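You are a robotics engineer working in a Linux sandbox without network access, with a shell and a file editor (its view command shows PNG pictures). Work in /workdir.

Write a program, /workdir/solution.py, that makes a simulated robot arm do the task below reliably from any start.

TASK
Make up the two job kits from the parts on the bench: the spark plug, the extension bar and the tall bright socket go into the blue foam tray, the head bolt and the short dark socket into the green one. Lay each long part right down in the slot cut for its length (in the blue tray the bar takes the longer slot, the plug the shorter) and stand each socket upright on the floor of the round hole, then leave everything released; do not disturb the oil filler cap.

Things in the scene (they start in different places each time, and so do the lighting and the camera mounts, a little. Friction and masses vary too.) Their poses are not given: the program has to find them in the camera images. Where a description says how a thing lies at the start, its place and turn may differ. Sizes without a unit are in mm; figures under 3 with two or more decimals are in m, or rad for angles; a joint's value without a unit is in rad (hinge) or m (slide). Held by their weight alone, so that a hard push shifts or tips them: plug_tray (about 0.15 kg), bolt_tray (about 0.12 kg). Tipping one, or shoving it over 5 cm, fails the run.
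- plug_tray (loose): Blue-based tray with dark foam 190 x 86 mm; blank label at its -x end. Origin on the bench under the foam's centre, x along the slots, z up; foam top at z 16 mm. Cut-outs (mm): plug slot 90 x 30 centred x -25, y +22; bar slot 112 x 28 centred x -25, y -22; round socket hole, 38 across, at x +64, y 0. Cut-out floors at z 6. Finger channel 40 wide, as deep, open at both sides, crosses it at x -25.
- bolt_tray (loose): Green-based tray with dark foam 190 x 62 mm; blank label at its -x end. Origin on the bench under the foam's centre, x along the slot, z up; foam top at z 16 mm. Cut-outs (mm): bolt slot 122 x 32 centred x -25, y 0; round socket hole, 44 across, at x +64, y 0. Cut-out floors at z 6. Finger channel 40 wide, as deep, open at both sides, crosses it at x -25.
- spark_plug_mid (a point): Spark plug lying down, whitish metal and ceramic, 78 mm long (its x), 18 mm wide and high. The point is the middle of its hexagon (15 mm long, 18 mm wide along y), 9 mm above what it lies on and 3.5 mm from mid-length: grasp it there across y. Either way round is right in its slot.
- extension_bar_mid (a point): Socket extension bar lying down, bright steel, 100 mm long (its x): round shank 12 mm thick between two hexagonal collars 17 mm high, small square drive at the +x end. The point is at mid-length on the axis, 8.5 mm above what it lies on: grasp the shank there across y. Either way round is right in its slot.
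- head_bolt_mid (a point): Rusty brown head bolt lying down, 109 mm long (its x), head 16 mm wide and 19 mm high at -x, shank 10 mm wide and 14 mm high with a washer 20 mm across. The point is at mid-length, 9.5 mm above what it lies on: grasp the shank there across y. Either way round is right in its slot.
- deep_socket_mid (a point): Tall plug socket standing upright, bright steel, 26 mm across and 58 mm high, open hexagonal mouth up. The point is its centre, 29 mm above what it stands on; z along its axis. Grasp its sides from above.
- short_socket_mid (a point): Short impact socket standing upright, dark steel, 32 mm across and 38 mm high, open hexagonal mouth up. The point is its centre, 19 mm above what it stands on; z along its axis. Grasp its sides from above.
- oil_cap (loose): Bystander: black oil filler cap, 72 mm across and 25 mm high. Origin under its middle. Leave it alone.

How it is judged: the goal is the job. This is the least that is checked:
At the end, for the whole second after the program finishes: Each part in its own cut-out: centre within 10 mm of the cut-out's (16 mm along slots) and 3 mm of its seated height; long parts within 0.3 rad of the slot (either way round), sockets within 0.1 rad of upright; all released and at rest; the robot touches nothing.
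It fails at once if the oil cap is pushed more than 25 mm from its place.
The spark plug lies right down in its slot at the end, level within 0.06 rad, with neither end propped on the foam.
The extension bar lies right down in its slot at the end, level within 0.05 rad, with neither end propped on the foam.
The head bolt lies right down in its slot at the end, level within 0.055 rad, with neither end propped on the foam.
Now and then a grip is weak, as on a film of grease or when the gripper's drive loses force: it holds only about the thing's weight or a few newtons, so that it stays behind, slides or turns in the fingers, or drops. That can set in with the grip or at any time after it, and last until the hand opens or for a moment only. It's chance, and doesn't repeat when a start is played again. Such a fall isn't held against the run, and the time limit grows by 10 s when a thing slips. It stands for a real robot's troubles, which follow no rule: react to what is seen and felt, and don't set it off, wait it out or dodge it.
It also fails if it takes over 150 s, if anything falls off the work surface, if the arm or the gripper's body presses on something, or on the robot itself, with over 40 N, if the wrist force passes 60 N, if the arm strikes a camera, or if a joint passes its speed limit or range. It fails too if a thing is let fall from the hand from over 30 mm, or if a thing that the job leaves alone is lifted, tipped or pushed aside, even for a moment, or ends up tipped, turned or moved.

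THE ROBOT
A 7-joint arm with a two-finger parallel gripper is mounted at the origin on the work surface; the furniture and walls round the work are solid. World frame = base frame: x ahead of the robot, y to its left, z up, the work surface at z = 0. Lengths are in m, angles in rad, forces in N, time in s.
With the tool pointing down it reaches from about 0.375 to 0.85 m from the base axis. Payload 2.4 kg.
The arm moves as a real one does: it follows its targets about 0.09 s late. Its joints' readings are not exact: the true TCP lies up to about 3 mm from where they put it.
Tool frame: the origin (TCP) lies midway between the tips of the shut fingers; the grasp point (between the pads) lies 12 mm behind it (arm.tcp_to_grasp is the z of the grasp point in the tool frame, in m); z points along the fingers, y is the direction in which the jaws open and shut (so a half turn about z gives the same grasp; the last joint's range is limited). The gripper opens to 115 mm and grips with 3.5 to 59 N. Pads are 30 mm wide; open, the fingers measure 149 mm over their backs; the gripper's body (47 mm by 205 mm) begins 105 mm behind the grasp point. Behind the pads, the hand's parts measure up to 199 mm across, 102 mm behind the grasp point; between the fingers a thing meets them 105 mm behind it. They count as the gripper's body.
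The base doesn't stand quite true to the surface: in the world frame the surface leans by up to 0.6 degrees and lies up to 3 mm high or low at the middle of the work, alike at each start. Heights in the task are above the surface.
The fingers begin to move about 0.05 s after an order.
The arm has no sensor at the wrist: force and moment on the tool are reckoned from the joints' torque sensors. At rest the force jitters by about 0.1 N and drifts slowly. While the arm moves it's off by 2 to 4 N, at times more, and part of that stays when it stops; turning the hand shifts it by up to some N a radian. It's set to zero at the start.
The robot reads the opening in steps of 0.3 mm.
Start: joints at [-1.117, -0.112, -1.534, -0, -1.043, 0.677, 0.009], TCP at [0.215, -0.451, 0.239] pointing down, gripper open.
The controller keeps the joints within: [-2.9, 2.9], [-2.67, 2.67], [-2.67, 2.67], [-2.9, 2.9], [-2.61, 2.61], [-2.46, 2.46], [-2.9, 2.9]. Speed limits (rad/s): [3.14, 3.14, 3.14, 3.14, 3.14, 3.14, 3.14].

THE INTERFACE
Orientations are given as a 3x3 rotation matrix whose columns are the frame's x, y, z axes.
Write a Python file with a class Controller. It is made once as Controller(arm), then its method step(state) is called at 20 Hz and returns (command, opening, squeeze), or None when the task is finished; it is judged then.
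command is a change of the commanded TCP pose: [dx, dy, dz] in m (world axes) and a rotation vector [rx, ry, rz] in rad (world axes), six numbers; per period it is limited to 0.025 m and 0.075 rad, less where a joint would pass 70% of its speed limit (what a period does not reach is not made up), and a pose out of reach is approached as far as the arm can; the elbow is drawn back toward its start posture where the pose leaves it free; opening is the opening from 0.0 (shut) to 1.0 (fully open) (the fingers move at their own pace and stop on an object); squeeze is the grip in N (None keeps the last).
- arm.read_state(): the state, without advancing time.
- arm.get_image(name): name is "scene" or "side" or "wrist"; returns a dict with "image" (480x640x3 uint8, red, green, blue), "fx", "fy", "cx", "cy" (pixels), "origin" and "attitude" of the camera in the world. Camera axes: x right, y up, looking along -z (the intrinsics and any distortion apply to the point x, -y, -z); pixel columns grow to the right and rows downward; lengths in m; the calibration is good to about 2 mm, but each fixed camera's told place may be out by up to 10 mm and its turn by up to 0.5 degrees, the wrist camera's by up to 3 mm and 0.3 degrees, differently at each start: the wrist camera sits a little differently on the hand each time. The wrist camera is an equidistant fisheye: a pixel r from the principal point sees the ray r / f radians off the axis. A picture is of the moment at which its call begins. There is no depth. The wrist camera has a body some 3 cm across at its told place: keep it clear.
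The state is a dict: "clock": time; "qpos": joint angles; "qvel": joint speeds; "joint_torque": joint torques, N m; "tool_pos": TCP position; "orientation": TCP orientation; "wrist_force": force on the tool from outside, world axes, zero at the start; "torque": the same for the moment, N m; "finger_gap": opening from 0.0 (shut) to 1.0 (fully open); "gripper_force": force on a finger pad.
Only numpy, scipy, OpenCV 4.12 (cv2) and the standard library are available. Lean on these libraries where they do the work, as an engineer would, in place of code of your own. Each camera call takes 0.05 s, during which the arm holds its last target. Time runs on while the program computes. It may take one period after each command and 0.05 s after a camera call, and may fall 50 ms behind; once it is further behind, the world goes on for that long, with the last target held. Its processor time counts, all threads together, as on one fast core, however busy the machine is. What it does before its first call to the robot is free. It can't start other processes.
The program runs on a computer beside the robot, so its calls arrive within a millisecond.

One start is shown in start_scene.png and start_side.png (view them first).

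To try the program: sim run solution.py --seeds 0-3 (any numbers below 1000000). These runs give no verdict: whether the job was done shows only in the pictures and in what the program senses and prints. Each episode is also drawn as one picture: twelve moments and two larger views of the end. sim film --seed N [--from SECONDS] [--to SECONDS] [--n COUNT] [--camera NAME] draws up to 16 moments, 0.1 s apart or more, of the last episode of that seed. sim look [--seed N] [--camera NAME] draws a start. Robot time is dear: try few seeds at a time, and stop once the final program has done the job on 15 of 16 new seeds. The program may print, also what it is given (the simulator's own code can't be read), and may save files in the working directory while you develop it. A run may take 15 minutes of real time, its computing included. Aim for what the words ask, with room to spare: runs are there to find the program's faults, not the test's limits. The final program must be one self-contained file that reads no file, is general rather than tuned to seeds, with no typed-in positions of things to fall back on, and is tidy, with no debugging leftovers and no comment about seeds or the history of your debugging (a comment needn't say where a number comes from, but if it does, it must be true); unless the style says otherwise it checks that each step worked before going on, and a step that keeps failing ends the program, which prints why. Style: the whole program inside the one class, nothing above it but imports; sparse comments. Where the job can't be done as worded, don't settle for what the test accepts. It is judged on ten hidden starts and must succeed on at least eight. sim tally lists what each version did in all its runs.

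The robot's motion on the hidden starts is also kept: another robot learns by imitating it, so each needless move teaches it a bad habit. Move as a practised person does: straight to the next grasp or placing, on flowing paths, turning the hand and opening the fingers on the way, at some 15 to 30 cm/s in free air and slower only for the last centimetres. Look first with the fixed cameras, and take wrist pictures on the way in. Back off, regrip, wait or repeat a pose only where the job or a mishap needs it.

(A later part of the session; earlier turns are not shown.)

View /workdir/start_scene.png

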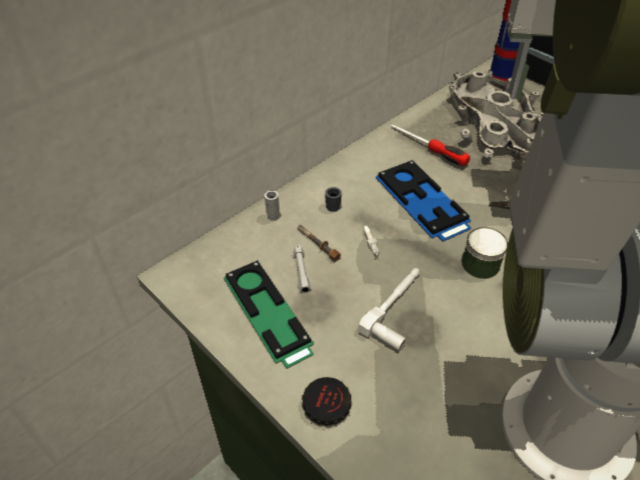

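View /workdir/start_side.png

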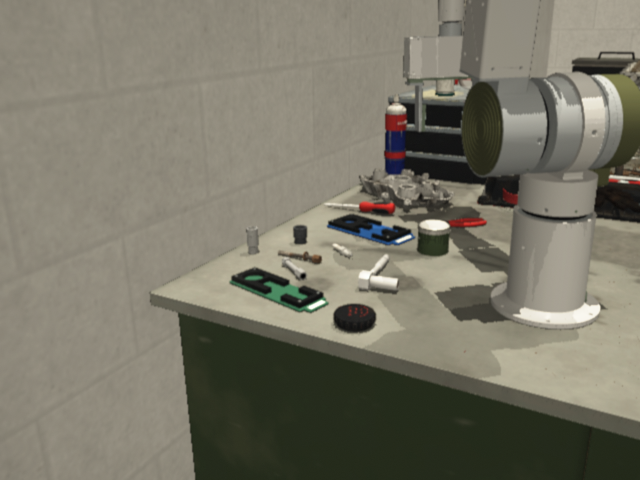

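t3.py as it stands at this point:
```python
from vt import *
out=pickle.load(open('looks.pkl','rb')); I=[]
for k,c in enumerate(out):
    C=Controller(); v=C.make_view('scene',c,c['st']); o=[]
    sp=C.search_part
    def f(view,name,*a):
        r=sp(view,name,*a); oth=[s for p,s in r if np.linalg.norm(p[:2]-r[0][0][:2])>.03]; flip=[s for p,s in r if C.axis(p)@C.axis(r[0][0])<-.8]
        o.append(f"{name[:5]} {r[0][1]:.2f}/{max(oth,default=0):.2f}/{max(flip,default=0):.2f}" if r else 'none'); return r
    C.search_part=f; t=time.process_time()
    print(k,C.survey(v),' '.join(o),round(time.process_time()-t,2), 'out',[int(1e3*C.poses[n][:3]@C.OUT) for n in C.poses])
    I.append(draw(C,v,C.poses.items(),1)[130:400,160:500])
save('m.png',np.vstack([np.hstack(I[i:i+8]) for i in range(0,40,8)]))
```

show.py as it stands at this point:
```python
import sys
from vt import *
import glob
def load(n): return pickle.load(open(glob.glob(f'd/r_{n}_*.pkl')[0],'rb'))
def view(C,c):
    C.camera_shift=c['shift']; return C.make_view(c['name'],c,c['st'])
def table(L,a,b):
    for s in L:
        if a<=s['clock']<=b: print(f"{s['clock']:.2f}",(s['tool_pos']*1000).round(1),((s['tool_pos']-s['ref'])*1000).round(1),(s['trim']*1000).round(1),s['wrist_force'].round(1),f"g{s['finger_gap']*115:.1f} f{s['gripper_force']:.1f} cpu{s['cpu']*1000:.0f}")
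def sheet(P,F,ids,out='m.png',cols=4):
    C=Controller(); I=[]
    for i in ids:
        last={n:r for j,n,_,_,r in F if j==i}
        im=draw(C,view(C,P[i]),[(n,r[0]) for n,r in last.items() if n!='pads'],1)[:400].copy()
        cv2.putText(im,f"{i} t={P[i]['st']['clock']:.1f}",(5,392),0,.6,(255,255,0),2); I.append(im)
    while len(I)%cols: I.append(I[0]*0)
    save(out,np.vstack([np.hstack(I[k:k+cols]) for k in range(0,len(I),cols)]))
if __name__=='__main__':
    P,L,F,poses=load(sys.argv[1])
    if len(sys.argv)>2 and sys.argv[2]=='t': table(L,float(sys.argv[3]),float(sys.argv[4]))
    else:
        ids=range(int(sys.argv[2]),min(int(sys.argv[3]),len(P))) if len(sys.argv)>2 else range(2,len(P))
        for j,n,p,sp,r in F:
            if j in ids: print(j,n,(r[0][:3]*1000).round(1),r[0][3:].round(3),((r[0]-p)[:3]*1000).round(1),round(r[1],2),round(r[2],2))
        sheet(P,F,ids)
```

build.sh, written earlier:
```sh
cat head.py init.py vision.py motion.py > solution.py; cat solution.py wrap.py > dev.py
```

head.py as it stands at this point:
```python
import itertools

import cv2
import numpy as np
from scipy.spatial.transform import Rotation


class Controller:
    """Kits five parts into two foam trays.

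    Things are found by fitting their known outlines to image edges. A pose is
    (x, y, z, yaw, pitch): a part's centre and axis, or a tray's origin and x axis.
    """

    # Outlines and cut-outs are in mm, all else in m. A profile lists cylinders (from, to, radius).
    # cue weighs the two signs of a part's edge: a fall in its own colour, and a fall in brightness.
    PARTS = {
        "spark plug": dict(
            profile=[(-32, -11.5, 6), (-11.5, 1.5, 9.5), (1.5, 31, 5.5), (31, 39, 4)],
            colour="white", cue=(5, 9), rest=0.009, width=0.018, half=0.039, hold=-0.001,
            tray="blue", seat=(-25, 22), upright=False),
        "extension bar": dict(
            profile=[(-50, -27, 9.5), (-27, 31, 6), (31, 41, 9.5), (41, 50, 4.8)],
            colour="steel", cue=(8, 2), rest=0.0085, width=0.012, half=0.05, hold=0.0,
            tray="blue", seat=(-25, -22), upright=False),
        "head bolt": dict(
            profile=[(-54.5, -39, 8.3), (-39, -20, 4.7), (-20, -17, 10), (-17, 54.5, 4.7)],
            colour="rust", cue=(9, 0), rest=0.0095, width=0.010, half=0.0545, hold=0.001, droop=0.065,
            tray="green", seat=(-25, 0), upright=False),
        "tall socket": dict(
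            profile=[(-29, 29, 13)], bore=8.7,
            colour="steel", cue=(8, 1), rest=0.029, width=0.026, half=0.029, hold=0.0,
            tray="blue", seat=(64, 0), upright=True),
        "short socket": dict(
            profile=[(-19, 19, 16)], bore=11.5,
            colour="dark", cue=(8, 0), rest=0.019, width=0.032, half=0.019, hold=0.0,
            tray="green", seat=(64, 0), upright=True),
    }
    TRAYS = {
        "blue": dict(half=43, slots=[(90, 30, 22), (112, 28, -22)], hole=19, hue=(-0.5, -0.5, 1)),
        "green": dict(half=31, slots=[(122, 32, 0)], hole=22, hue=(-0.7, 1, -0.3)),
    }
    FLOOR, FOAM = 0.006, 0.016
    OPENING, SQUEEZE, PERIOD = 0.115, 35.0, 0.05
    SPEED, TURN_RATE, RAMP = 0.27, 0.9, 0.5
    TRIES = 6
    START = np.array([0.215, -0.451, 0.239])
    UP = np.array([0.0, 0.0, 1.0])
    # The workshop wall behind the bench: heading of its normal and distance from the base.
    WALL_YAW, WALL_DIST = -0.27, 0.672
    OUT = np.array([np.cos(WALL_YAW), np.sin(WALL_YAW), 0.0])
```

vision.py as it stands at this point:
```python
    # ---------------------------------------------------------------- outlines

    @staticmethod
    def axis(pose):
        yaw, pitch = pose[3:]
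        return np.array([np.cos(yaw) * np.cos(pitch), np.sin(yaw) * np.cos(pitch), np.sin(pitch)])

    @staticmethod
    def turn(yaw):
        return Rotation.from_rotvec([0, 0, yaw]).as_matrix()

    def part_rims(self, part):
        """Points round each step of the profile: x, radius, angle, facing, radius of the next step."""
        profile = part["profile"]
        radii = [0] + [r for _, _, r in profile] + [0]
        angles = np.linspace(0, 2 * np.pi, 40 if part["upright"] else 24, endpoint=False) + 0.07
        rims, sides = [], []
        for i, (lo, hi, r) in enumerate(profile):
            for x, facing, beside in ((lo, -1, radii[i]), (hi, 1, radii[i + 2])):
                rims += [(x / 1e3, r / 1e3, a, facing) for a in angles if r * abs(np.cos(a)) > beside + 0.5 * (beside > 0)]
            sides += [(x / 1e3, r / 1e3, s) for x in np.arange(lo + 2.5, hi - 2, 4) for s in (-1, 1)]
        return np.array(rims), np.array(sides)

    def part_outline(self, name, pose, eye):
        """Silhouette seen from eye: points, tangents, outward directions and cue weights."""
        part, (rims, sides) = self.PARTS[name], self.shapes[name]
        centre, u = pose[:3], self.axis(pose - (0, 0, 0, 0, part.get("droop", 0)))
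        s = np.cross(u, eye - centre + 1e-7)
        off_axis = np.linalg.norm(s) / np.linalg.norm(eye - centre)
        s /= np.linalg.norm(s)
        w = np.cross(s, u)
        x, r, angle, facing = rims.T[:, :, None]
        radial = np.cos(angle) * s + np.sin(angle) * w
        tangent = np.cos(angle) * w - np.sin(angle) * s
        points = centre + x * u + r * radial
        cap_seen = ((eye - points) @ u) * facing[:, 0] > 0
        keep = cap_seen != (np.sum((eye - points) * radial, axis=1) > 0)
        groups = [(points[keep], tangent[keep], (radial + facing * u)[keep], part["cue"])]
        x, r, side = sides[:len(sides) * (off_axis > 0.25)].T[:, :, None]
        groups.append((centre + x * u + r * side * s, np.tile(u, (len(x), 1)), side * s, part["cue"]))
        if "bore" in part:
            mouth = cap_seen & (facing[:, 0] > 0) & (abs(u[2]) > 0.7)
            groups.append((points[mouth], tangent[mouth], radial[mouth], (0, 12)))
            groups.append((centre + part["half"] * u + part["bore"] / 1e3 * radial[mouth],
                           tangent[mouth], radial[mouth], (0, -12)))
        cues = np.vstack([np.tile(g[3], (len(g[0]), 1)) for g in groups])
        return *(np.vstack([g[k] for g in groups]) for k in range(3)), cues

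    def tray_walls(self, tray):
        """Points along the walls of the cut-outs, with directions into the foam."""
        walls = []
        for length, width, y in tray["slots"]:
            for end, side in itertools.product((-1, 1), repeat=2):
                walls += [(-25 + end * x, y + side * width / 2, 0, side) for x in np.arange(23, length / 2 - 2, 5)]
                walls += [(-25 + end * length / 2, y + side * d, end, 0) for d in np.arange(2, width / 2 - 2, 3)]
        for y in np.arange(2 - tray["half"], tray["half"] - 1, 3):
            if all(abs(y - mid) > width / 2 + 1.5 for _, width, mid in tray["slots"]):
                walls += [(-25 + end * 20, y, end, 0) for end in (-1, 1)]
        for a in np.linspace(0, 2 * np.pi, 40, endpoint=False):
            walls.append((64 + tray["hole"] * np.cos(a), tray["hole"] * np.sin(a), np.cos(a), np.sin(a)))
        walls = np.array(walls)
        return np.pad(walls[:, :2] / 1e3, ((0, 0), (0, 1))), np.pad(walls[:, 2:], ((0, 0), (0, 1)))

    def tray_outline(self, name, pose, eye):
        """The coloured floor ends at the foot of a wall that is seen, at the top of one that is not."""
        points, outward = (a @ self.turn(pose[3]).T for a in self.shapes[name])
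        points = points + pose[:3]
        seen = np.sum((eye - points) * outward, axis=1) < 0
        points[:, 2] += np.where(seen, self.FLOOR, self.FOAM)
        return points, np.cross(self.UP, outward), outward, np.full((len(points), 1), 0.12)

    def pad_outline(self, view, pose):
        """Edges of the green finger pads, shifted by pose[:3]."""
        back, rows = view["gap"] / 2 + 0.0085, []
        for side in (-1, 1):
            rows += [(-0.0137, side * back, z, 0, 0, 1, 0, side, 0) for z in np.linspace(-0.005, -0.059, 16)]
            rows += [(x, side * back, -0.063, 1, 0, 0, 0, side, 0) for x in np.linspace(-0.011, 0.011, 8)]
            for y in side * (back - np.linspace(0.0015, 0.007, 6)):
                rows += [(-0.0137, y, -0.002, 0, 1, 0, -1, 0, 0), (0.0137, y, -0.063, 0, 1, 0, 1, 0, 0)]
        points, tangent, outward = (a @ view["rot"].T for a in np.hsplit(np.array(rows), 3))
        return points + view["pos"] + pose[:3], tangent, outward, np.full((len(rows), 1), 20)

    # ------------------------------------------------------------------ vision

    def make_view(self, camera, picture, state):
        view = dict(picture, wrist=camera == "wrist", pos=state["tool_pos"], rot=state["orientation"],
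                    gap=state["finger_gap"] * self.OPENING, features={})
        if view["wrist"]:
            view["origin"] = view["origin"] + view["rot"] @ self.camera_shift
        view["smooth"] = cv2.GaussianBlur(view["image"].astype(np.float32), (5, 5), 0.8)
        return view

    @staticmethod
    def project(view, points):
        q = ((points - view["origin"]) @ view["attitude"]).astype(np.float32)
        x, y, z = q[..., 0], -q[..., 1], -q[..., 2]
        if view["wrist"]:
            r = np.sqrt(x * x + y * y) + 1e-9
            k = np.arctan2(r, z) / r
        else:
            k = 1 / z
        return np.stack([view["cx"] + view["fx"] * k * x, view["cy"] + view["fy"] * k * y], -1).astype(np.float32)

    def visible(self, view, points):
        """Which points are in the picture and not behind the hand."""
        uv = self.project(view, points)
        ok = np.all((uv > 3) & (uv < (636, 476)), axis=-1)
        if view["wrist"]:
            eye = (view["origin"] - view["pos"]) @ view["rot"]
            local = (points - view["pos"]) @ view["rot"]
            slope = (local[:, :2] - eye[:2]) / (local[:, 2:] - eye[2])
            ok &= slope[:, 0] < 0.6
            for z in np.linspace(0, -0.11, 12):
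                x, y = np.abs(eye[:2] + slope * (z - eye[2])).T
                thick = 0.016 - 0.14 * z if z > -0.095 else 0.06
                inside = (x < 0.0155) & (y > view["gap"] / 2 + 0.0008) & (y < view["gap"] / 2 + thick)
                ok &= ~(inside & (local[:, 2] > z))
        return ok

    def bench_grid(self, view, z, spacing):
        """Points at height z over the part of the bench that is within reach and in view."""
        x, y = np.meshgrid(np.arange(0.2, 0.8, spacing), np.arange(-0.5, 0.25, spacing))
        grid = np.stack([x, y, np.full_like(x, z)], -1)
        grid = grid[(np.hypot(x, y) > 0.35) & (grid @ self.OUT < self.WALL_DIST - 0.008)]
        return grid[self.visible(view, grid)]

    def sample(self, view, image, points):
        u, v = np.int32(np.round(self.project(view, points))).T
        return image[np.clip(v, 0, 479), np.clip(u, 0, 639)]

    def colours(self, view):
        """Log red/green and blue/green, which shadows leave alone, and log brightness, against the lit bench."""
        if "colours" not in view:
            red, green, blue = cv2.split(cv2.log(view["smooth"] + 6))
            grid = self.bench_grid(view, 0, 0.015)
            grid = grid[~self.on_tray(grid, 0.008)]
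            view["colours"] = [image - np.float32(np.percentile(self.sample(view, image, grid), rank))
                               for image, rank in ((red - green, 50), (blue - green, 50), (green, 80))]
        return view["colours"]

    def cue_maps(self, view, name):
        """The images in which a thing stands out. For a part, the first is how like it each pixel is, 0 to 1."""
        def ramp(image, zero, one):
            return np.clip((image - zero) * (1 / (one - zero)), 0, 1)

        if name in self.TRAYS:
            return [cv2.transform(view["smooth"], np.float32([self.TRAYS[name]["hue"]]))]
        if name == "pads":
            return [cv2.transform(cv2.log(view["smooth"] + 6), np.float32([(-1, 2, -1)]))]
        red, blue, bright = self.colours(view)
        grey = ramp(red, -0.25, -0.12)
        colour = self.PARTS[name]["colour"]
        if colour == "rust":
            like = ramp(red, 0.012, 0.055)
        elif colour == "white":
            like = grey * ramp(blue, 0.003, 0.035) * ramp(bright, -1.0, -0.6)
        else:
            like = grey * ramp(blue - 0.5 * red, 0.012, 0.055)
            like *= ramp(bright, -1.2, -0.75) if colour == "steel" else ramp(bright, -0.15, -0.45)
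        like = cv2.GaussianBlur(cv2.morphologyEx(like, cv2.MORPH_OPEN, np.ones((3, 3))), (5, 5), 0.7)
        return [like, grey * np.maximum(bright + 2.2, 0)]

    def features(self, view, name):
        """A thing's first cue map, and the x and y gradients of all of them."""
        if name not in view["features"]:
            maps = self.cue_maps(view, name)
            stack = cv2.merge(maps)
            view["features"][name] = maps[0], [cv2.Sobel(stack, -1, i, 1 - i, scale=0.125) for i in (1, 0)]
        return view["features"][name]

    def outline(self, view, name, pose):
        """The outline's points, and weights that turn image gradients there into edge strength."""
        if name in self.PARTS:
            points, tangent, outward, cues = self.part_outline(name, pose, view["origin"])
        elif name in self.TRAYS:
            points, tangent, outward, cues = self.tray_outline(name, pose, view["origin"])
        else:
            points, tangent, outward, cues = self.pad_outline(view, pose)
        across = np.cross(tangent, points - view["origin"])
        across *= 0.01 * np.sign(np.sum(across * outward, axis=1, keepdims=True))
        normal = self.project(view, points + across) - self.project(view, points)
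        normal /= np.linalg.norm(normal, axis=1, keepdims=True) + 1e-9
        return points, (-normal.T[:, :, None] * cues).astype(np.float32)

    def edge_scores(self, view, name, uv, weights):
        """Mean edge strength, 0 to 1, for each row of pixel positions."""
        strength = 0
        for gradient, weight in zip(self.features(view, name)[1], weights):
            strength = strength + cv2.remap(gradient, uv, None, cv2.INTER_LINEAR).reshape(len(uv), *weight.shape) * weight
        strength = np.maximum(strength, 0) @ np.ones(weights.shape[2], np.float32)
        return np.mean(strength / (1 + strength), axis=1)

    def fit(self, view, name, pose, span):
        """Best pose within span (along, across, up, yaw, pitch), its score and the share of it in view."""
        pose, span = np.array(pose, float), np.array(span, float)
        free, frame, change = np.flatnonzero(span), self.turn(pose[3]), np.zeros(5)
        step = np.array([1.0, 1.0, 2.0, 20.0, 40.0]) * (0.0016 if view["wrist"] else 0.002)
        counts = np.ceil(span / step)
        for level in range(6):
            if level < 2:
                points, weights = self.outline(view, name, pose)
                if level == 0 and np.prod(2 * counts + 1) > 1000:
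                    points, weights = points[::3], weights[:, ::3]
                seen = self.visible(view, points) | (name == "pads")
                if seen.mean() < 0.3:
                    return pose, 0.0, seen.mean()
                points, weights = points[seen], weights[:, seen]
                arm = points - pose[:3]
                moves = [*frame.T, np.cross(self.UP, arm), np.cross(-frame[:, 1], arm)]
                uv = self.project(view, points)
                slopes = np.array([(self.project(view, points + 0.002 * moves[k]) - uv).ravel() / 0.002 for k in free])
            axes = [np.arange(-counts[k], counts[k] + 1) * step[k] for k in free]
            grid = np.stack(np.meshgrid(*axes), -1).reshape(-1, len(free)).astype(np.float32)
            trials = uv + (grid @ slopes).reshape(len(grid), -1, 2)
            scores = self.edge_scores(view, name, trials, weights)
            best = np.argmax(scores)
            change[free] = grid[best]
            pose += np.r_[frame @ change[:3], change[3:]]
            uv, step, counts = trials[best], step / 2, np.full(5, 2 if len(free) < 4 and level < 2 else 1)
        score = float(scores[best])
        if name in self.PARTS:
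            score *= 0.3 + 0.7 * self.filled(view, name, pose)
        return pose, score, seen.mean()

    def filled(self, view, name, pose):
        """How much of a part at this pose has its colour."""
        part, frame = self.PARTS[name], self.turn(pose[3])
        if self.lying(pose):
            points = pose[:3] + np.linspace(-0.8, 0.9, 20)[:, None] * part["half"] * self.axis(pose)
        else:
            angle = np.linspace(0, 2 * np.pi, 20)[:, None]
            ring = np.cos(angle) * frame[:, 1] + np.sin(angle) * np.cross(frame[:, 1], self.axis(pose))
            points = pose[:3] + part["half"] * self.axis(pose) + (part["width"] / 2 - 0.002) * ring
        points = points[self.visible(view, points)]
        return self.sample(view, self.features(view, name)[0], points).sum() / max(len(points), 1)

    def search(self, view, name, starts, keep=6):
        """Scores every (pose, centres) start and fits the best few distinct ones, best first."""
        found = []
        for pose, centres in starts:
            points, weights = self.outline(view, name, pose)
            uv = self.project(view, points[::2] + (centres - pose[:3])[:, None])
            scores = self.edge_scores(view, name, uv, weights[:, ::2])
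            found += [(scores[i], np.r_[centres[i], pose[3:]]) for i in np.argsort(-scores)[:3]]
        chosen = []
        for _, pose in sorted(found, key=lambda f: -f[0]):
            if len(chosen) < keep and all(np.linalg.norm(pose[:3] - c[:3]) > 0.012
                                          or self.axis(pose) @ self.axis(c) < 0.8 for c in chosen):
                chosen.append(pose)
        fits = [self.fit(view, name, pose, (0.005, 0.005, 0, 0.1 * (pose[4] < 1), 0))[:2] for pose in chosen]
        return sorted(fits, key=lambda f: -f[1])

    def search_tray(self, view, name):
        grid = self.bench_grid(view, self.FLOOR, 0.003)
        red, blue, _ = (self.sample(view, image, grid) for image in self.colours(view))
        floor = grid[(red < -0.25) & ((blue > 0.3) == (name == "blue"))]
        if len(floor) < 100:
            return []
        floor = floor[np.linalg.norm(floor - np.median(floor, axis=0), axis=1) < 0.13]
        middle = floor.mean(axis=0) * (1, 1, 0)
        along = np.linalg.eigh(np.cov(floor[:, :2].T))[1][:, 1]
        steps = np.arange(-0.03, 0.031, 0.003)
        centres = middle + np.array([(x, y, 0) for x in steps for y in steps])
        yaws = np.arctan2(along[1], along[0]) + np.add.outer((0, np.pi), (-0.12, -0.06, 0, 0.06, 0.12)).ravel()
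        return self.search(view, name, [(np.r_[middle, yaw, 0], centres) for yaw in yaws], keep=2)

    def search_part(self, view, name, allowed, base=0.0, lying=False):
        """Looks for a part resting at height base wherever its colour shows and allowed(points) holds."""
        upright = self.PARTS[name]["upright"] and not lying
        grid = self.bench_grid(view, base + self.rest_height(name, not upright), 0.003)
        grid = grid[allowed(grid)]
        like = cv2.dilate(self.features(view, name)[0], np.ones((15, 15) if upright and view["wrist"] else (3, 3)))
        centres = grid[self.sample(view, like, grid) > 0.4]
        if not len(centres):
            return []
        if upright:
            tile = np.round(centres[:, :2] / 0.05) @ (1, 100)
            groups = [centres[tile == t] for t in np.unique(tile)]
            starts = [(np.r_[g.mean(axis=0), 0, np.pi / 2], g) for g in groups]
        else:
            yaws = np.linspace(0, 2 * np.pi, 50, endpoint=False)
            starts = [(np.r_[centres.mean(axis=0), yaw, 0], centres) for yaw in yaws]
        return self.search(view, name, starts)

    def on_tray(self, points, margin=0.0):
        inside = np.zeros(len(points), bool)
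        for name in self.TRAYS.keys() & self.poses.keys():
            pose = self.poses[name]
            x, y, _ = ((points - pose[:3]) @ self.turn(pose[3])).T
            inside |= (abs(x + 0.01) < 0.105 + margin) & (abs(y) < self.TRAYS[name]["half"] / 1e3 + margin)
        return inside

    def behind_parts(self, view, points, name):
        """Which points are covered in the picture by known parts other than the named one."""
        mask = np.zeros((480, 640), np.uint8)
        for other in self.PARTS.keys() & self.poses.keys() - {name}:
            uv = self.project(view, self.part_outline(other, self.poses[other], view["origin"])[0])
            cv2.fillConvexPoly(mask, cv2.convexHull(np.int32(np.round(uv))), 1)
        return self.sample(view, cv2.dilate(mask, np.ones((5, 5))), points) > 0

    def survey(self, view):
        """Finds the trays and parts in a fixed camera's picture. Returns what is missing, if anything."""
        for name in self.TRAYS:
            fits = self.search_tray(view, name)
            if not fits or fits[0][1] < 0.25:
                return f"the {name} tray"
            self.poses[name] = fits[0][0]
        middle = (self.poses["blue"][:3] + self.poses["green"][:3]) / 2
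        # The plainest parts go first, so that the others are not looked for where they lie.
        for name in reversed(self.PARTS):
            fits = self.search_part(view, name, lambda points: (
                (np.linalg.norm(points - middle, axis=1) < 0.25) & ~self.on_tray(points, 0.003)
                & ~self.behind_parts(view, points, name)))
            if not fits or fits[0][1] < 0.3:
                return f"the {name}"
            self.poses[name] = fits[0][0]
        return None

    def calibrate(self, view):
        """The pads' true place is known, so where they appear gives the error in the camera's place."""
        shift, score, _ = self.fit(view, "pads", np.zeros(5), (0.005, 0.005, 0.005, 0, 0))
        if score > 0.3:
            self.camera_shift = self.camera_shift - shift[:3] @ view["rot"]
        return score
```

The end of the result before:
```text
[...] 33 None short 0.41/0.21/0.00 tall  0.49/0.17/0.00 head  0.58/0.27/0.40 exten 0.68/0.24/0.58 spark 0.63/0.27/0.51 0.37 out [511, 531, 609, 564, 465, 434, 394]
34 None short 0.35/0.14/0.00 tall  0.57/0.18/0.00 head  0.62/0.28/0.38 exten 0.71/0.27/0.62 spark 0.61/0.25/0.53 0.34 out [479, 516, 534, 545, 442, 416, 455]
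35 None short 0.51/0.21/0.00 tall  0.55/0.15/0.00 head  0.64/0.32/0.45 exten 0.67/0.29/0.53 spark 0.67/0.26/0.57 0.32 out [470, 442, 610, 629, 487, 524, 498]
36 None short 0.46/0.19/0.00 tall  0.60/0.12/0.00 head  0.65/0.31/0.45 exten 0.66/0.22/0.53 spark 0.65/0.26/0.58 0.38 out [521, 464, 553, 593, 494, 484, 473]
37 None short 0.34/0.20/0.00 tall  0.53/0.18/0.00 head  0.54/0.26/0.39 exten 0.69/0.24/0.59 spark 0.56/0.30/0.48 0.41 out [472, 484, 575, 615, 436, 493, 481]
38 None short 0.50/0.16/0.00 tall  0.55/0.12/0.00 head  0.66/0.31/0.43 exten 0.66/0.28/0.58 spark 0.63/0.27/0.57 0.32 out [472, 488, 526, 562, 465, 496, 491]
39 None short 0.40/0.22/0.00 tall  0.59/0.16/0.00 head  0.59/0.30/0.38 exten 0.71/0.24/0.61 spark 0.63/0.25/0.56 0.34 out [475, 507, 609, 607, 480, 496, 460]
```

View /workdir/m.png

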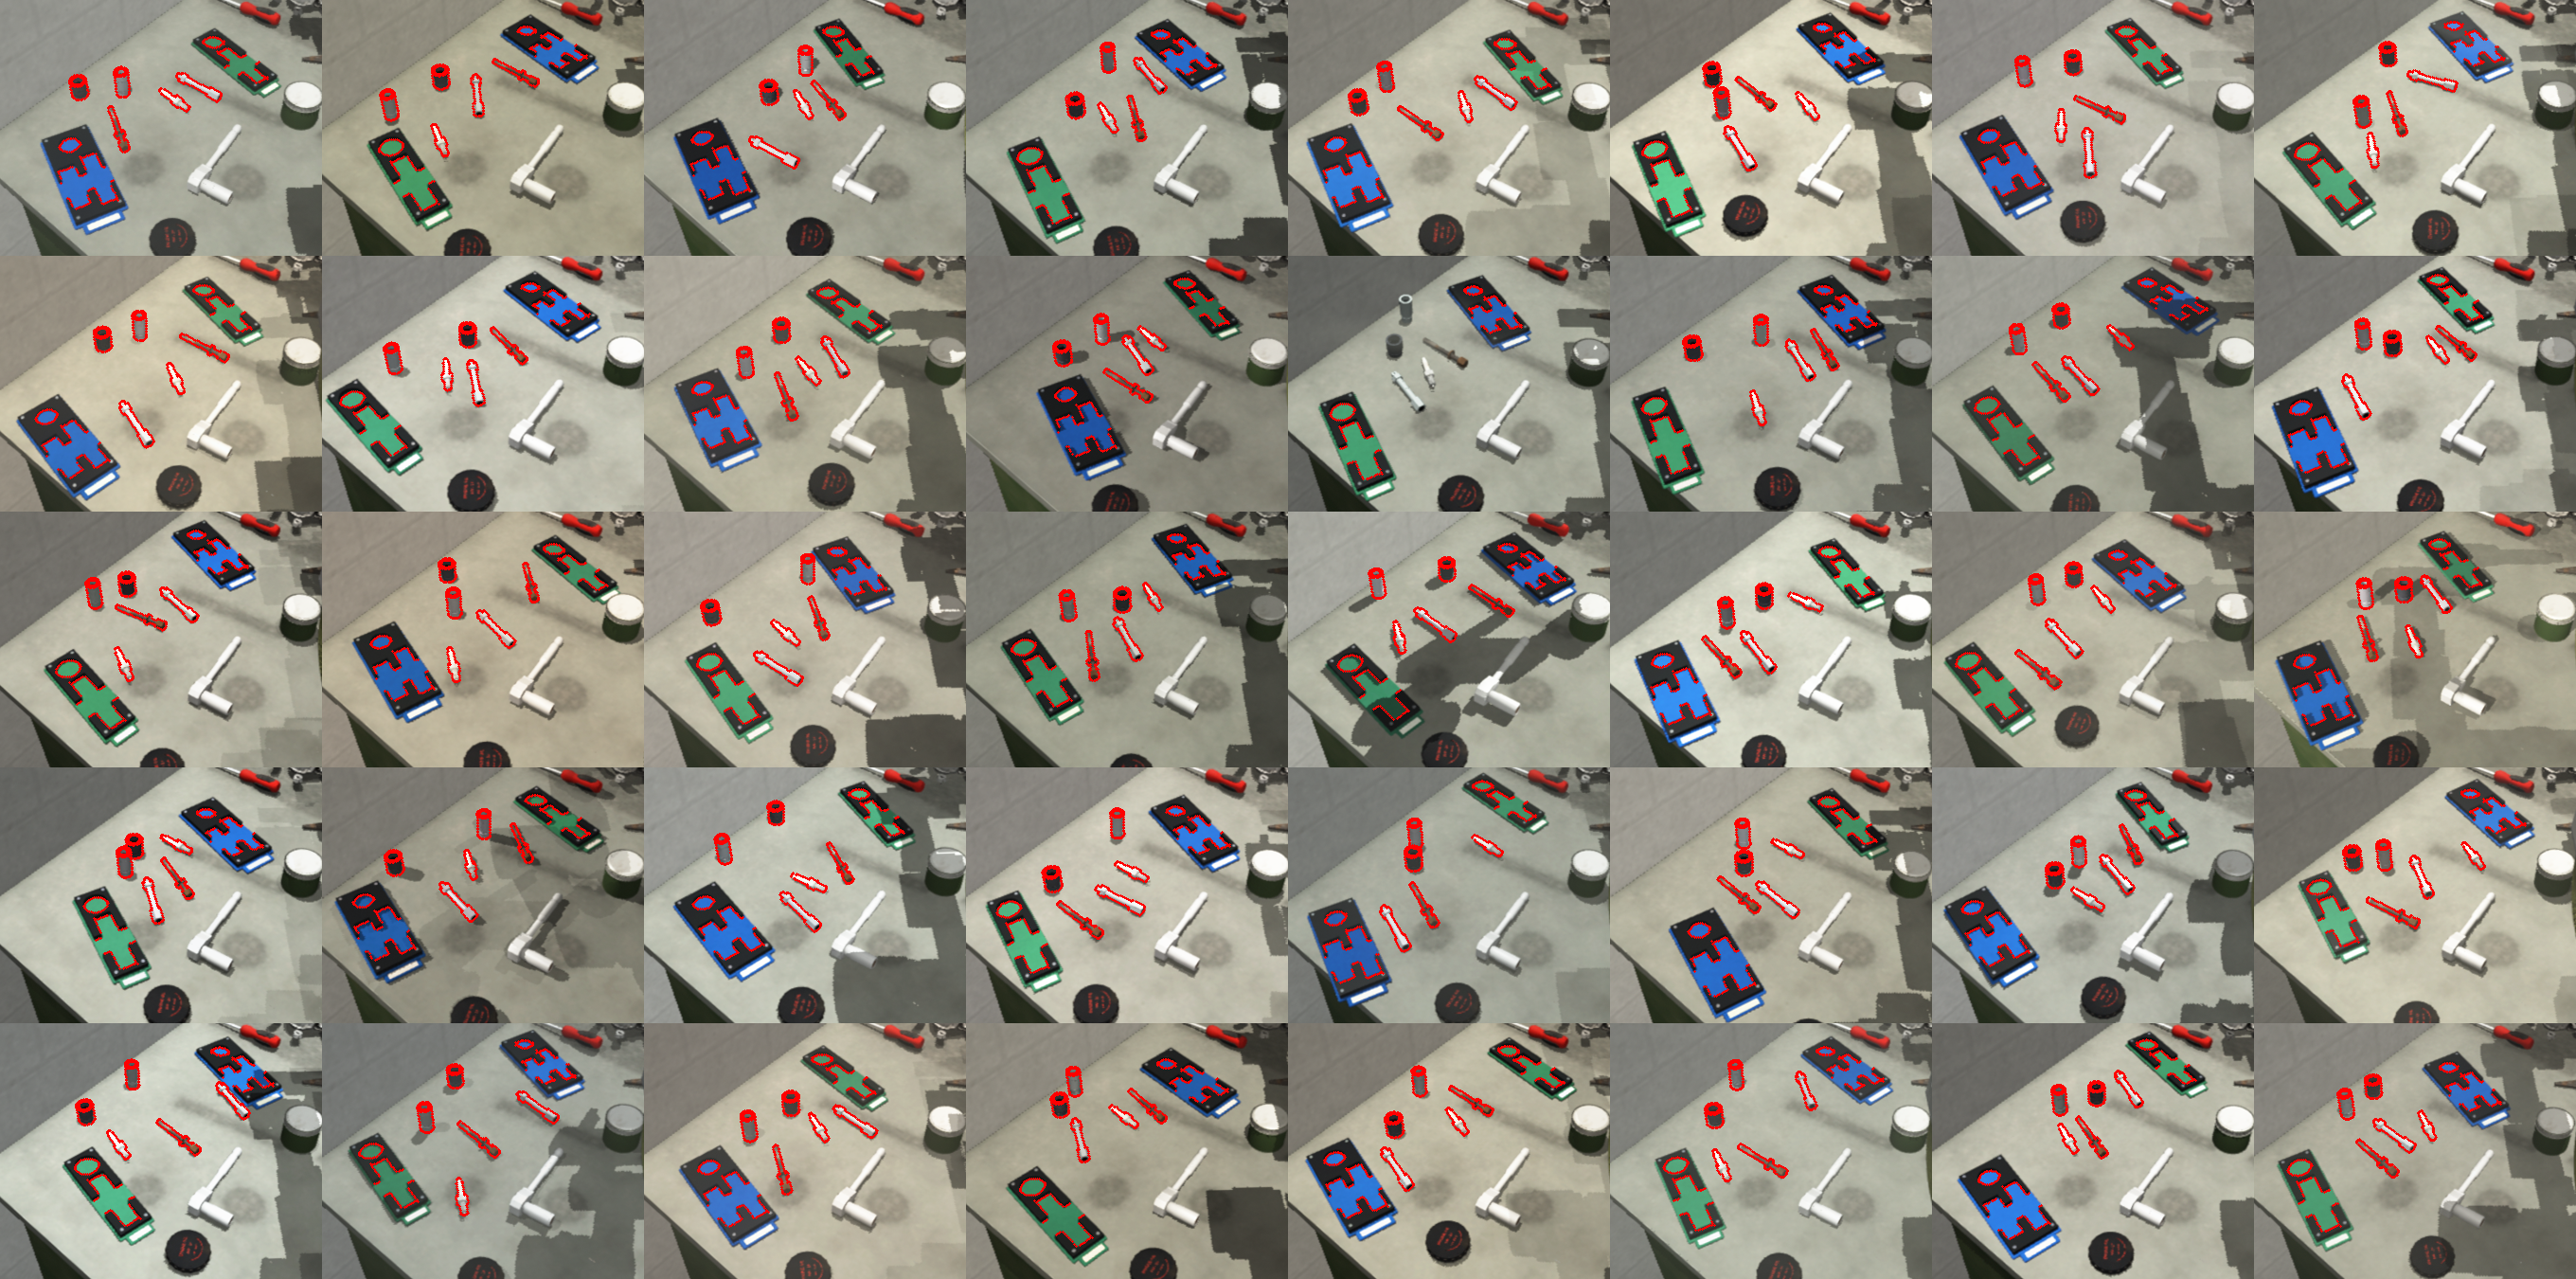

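```bash
cd /workdir; python3 - <<'E'
s=open('head.py').read()
s=s.replace('colour="dark", cue=(8, 0)','colour="dark", cue=(8, -2.5)')
a=s.index('        "tall socket"'); b=s.index('        "short socket"'); c=s.index('    }\n    TRAYS')
s=s[:a]+s[b:c]+s[a:b]+s[c:]
open('head.py','w').write(s)
s=open('vision.py').read()
s=s.replace("ramp(bright, -0.15, -0.45)","ramp(bright, -0.05, -0.3)").replace("ramp(blue - 0.5 * red, 0.012, 0.055)","ramp(blue - 0.5 * red, 0.01, 0.048)").replace("fits[0][1] < 0.3:","fits[0][1] < 0.22:")
open('vision.py','w').write(s)
E
sh build.sh; python3 t3.py | awk '{print $2,$6,$4}' | sort -k2 | head -8; cat > t4.py <<'E'
from show import *
P,L,F,_=load(4); C=Controller()
for j,n,p,sp,r in F:
    if j in range(2,20) and n in C.PARTS:
        C.poses=dict(P[j]['poses']); t=time.process_time(); q,s,f=C.fit(view(C,P[j]),n,p,sp)
        print(j,n,np.array(sp),((q-p)[:3]*1000).round(1),(q-p)[3:].round(2),round(s,2),round(f,2),round(time.process_time()-t,3))
I=[]
ids=[j for j in range(20,len(P)) if sum(f[0]==j for f in F)>12][:8]
for j in ids:
    C.poses=dict(P[j]['poses']); v=view(C,P[j]); C.rough=set()
    C.refine(v,'blue',.02); T={k:C.poses[k] for k in C.TRAYS}; R=[]
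    for n in ('tall socket','extension bar','spark plug'):
        C.poses=dict(T)|dict(R); t=time.process_time()
        p,s=C.locate(v,n,T['blue'][:3],.13); print(j,n,p,round(s,2),round(time.process_time()-t,2))
        if p is not None: R.append((n,p))
    I.append(draw(C,v,R,1)[:400])
save('m.png',np.vstack([np.hstack(I[:4]),np.hstack(I[4:])]))
E
python3 t4.py
```

View /workdir/m.png

```text
None 0.40/0.23/0.00 0.52/0.25/0.00
None 0.41/0.27/0.00 0.60/0.22/0.00
None 0.44/0.15/0.00 0.58/0.21/0.00
None 0.45/0.15/0.00 0.59/0.26/0.00
None 0.46/0.17/0.00 0.58/0.34/0.00
None 0.46/0.18/0.00 0.58/0.19/0.00
None 0.46/0.23/0.00 0.55/0.28/0.00
None 0.46/0.25/0.00 0.58/0.23/0.00
2 short socket [0.02 0.02 0.   0.   0.  ] [ 7.3 10.3  0. ] [0. 0.] 0.56 1.0 0.016
2 tall socket [0.02 0.02 0.   0.   0.  ] [6.9 9.  0. ] [0. 0.] 0.66 1.0 0.014
2 head bolt [0.02 0.02 0.   0.09 0.  ] [6.6 7.7 0. ] [0. 0.] 0.61 1.0 0.016
2 extension bar [0.02 0.02 0.   0.09 0.  ] [5.5 7.3 0. ] [0.01 0.  ] 0.69 1.0 0.016
2 spark plug [0.02 0.02 0.   0.09 0.  ] [7.  8.9 0. ] [-0.01  0.  ] 0.57 1.0 0.015
3 extension bar [0.011 0.011 0.    0.09  0.   ] [-1.4 -2.3  0. ] [-0.  0.] 0.68 1.0 0.013
4 extension bar [0.008 0.001 0.    0.    0.   ] [ 0.3 -0.2  0. ] [0. 0.] 0.72 0.73 0.01
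4 extension bar [0.01  0.    0.018 0.    0.25 ] [ 0.9 -0.8  7.4] [ 0.   -0.03] 0.74 0.7 0.013
5 extension bar [0.008 0.008 0.    0.09  0.   ] [ 0.1 -0.1  0. ] [0. 0.] 0.75 0.84 0.013
6 head bolt [0.011 0.011 0.    0.09  0.   ] [-1.2 -3.8  0. ] [0. 0.] 0.54 1.0 0.012
7 head bolt [0.008 0.001 0.    0.    0.   ] [-1.3  2.1  0. ] [0. 0.] 0.39 0.51 0.011
7 head bolt [0.01  0.    0.018 0.    0.25 ] [ -3.9   2.  -24.2] [ 0.   -0.17] 0.44 0.65 0.012
8 head bolt [0.008 0.008 0.    0.09  0.   ] [0.1 1.3 0. ] [0.01 0.  ] 0.34 0.76 0.013
9 spark plug [0.011 0.011 0.    0.09  0.   ] [-2.5 -3.4  0. ] [0.01 0.  ] 0.38 1.0 0.011
10 spark plug [0.008 0.001 0.    0.    0.   ] [ 0.8 -0.6  0. ] [0. 0.] 0.51 0.85 0.011
10 spark plug [0.01  0.    0.018 0.    0.25 ] [ 0.3 -0.2 -1.5] [0.   0.07] 0.55 0.86 0.012
11 spark plug [0.008 0.008 0.    0.09  0.   ] [-0.1  0.3  0. ] [-0.02  0.  ] 0.49 1.0 0.013
12 short socket [0.011 0.011 0.    0.    0.   ] [-4.  -5.5  0. ] [0. 0.] 0.47 1.0 0.011
13 short socket [0.008 0.001 0.    0.    0.   ] [ 0.1 -0.1  0. ] [0. 0.] 0.45 1.0 0.011
13 short socket [0.01  0.    0.018 0.    0.25 ] [-3.8  1.1  2.1] [ 0.   -0.24] 0.47 1.0 0.013
14 short socket [0.008 0.008 0.    0.    0.   ] [-0.4 -0.2  0. ] [0. 0.] 0.65 1.0 0.01
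15 tall socket [0.011 0.011 0.    0.    0.   ] [-3.5 -4.5  0. ] [0. 0.] 0.47 1.0 0.012
16 tall socket [0.008 0.001 0.    0.    0.   ] [ 0.8 -0.3  0. ] [0. 0.] 0.44 1.0 0.011
16 tall socket [0.01  0.    0.018 0.    0.25 ] [ 0.5 -0.1  3.7] [ 0.   -0.07] 0.54 1.0 0.015
17 tall socket [0.008 0.001 0.    0.    0.   ] [ 1.9 -0.3  0. ] [0. 0.] 0.34 1.0 0.011
17 tall socket [0.01  0.    0.018 0.    0.25 ] [-7.3  2.  -2.3] [ 0.   -0.27] 0.54 1.0 0.015
18 tall socket [0.008 0.001 0.    0.    0.   ] [-1.2  0.4  0. ] [0. 0.] 0.34 1.0 0.012
18 tall socket [0.01  0.    0.018 0.    0.25 ] [-10.    2.8  -1.6] [ 0.   -0.27] 0.56 1.0 0.015
19 tall socket [0.008 0.008 0.    0.    0.   ] [-6.8  1.6  0. ] [0. 0.] 0.18 1.0 0.012
20 tall socket [0.5362 0.0253 0.0369 0.     1.5708] 0.58 0.32
20 extension bar [0.4643 0.0677 0.0164 5.5512 0.    ] 0.76 0.22
20 spark plug [0.4962 0.0979 0.0222 5.5305 0.1391] 0.82 0.17
23 tall socket [0.5373 0.025  0.0377 0.     1.5708] 0.64 0.45
23 extension bar [0.465  0.0673 0.0172 5.5452 0.    ] 0.74 0.4
23 spark plug [0.4276 0.146  0.0177 3.9312 0.    ] 0.58 0.25
26 tall socket [0.5369 0.0237 0.0378 0.     1.5708] 0.61 0.34
26 extension bar [ 0.5151  0.0812  0.0251  2.4543 -0.1587] 0.26 0.26
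26 spark plug [ 0.4915  0.0456  0.0246  2.4776 -0.1781] 0.4 0.18
29 tall socket [0.5356 0.0215 0.0377 0.     1.5708] 0.63 0.47
29 extension bar [0.4624 0.0631 0.0172 5.5912 0.    ] 0.68 0.43
29 spark plug [0.4208 0.1401 0.0177 3.9842 0.    ] 0.61 0.26
32 tall socket [0.5351 0.0214 0.0377 0.     1.5708] 0.62 0.33
32 extension bar [0.4619 0.0627 0.0172 5.6179 0.    ] 0.68 0.23
32 spark plug [ 0.5081  0.0759  0.025   2.2406 -0.1781] 0.16 0.16
35 tall socket [0.5321 0.0163 0.0372 0.     1.5708] 0.63 0.51
35 extension bar [0.4534 0.0492 0.0167 5.6159 0.    ] 0.66 0.46
35 spark plug [0.412  0.1301 0.0172 4.0162 0.    ] 0.59 0.26
38 tall socket [0.524  0.0046 0.0383 0.     1.5708] 0.69 0.39
38 extension bar [0.4524 0.0461 0.0178 5.5729 0.    ] 0.74 0.31
38 spark plug [ 0.5074 -0.0143  0.0283  1.1756  0.    ] 0.23 0.21
41 tall socket [0.5237 0.0041 0.038  0.     1.5708] 0.62 0.33
41 extension bar [0.4516 0.0457 0.0175 5.6012 0.    ] 0.7 0.23
41 spark plug [0.4174 0.0424 0.018  0.1677 0.    ] 0.19 0.16
```

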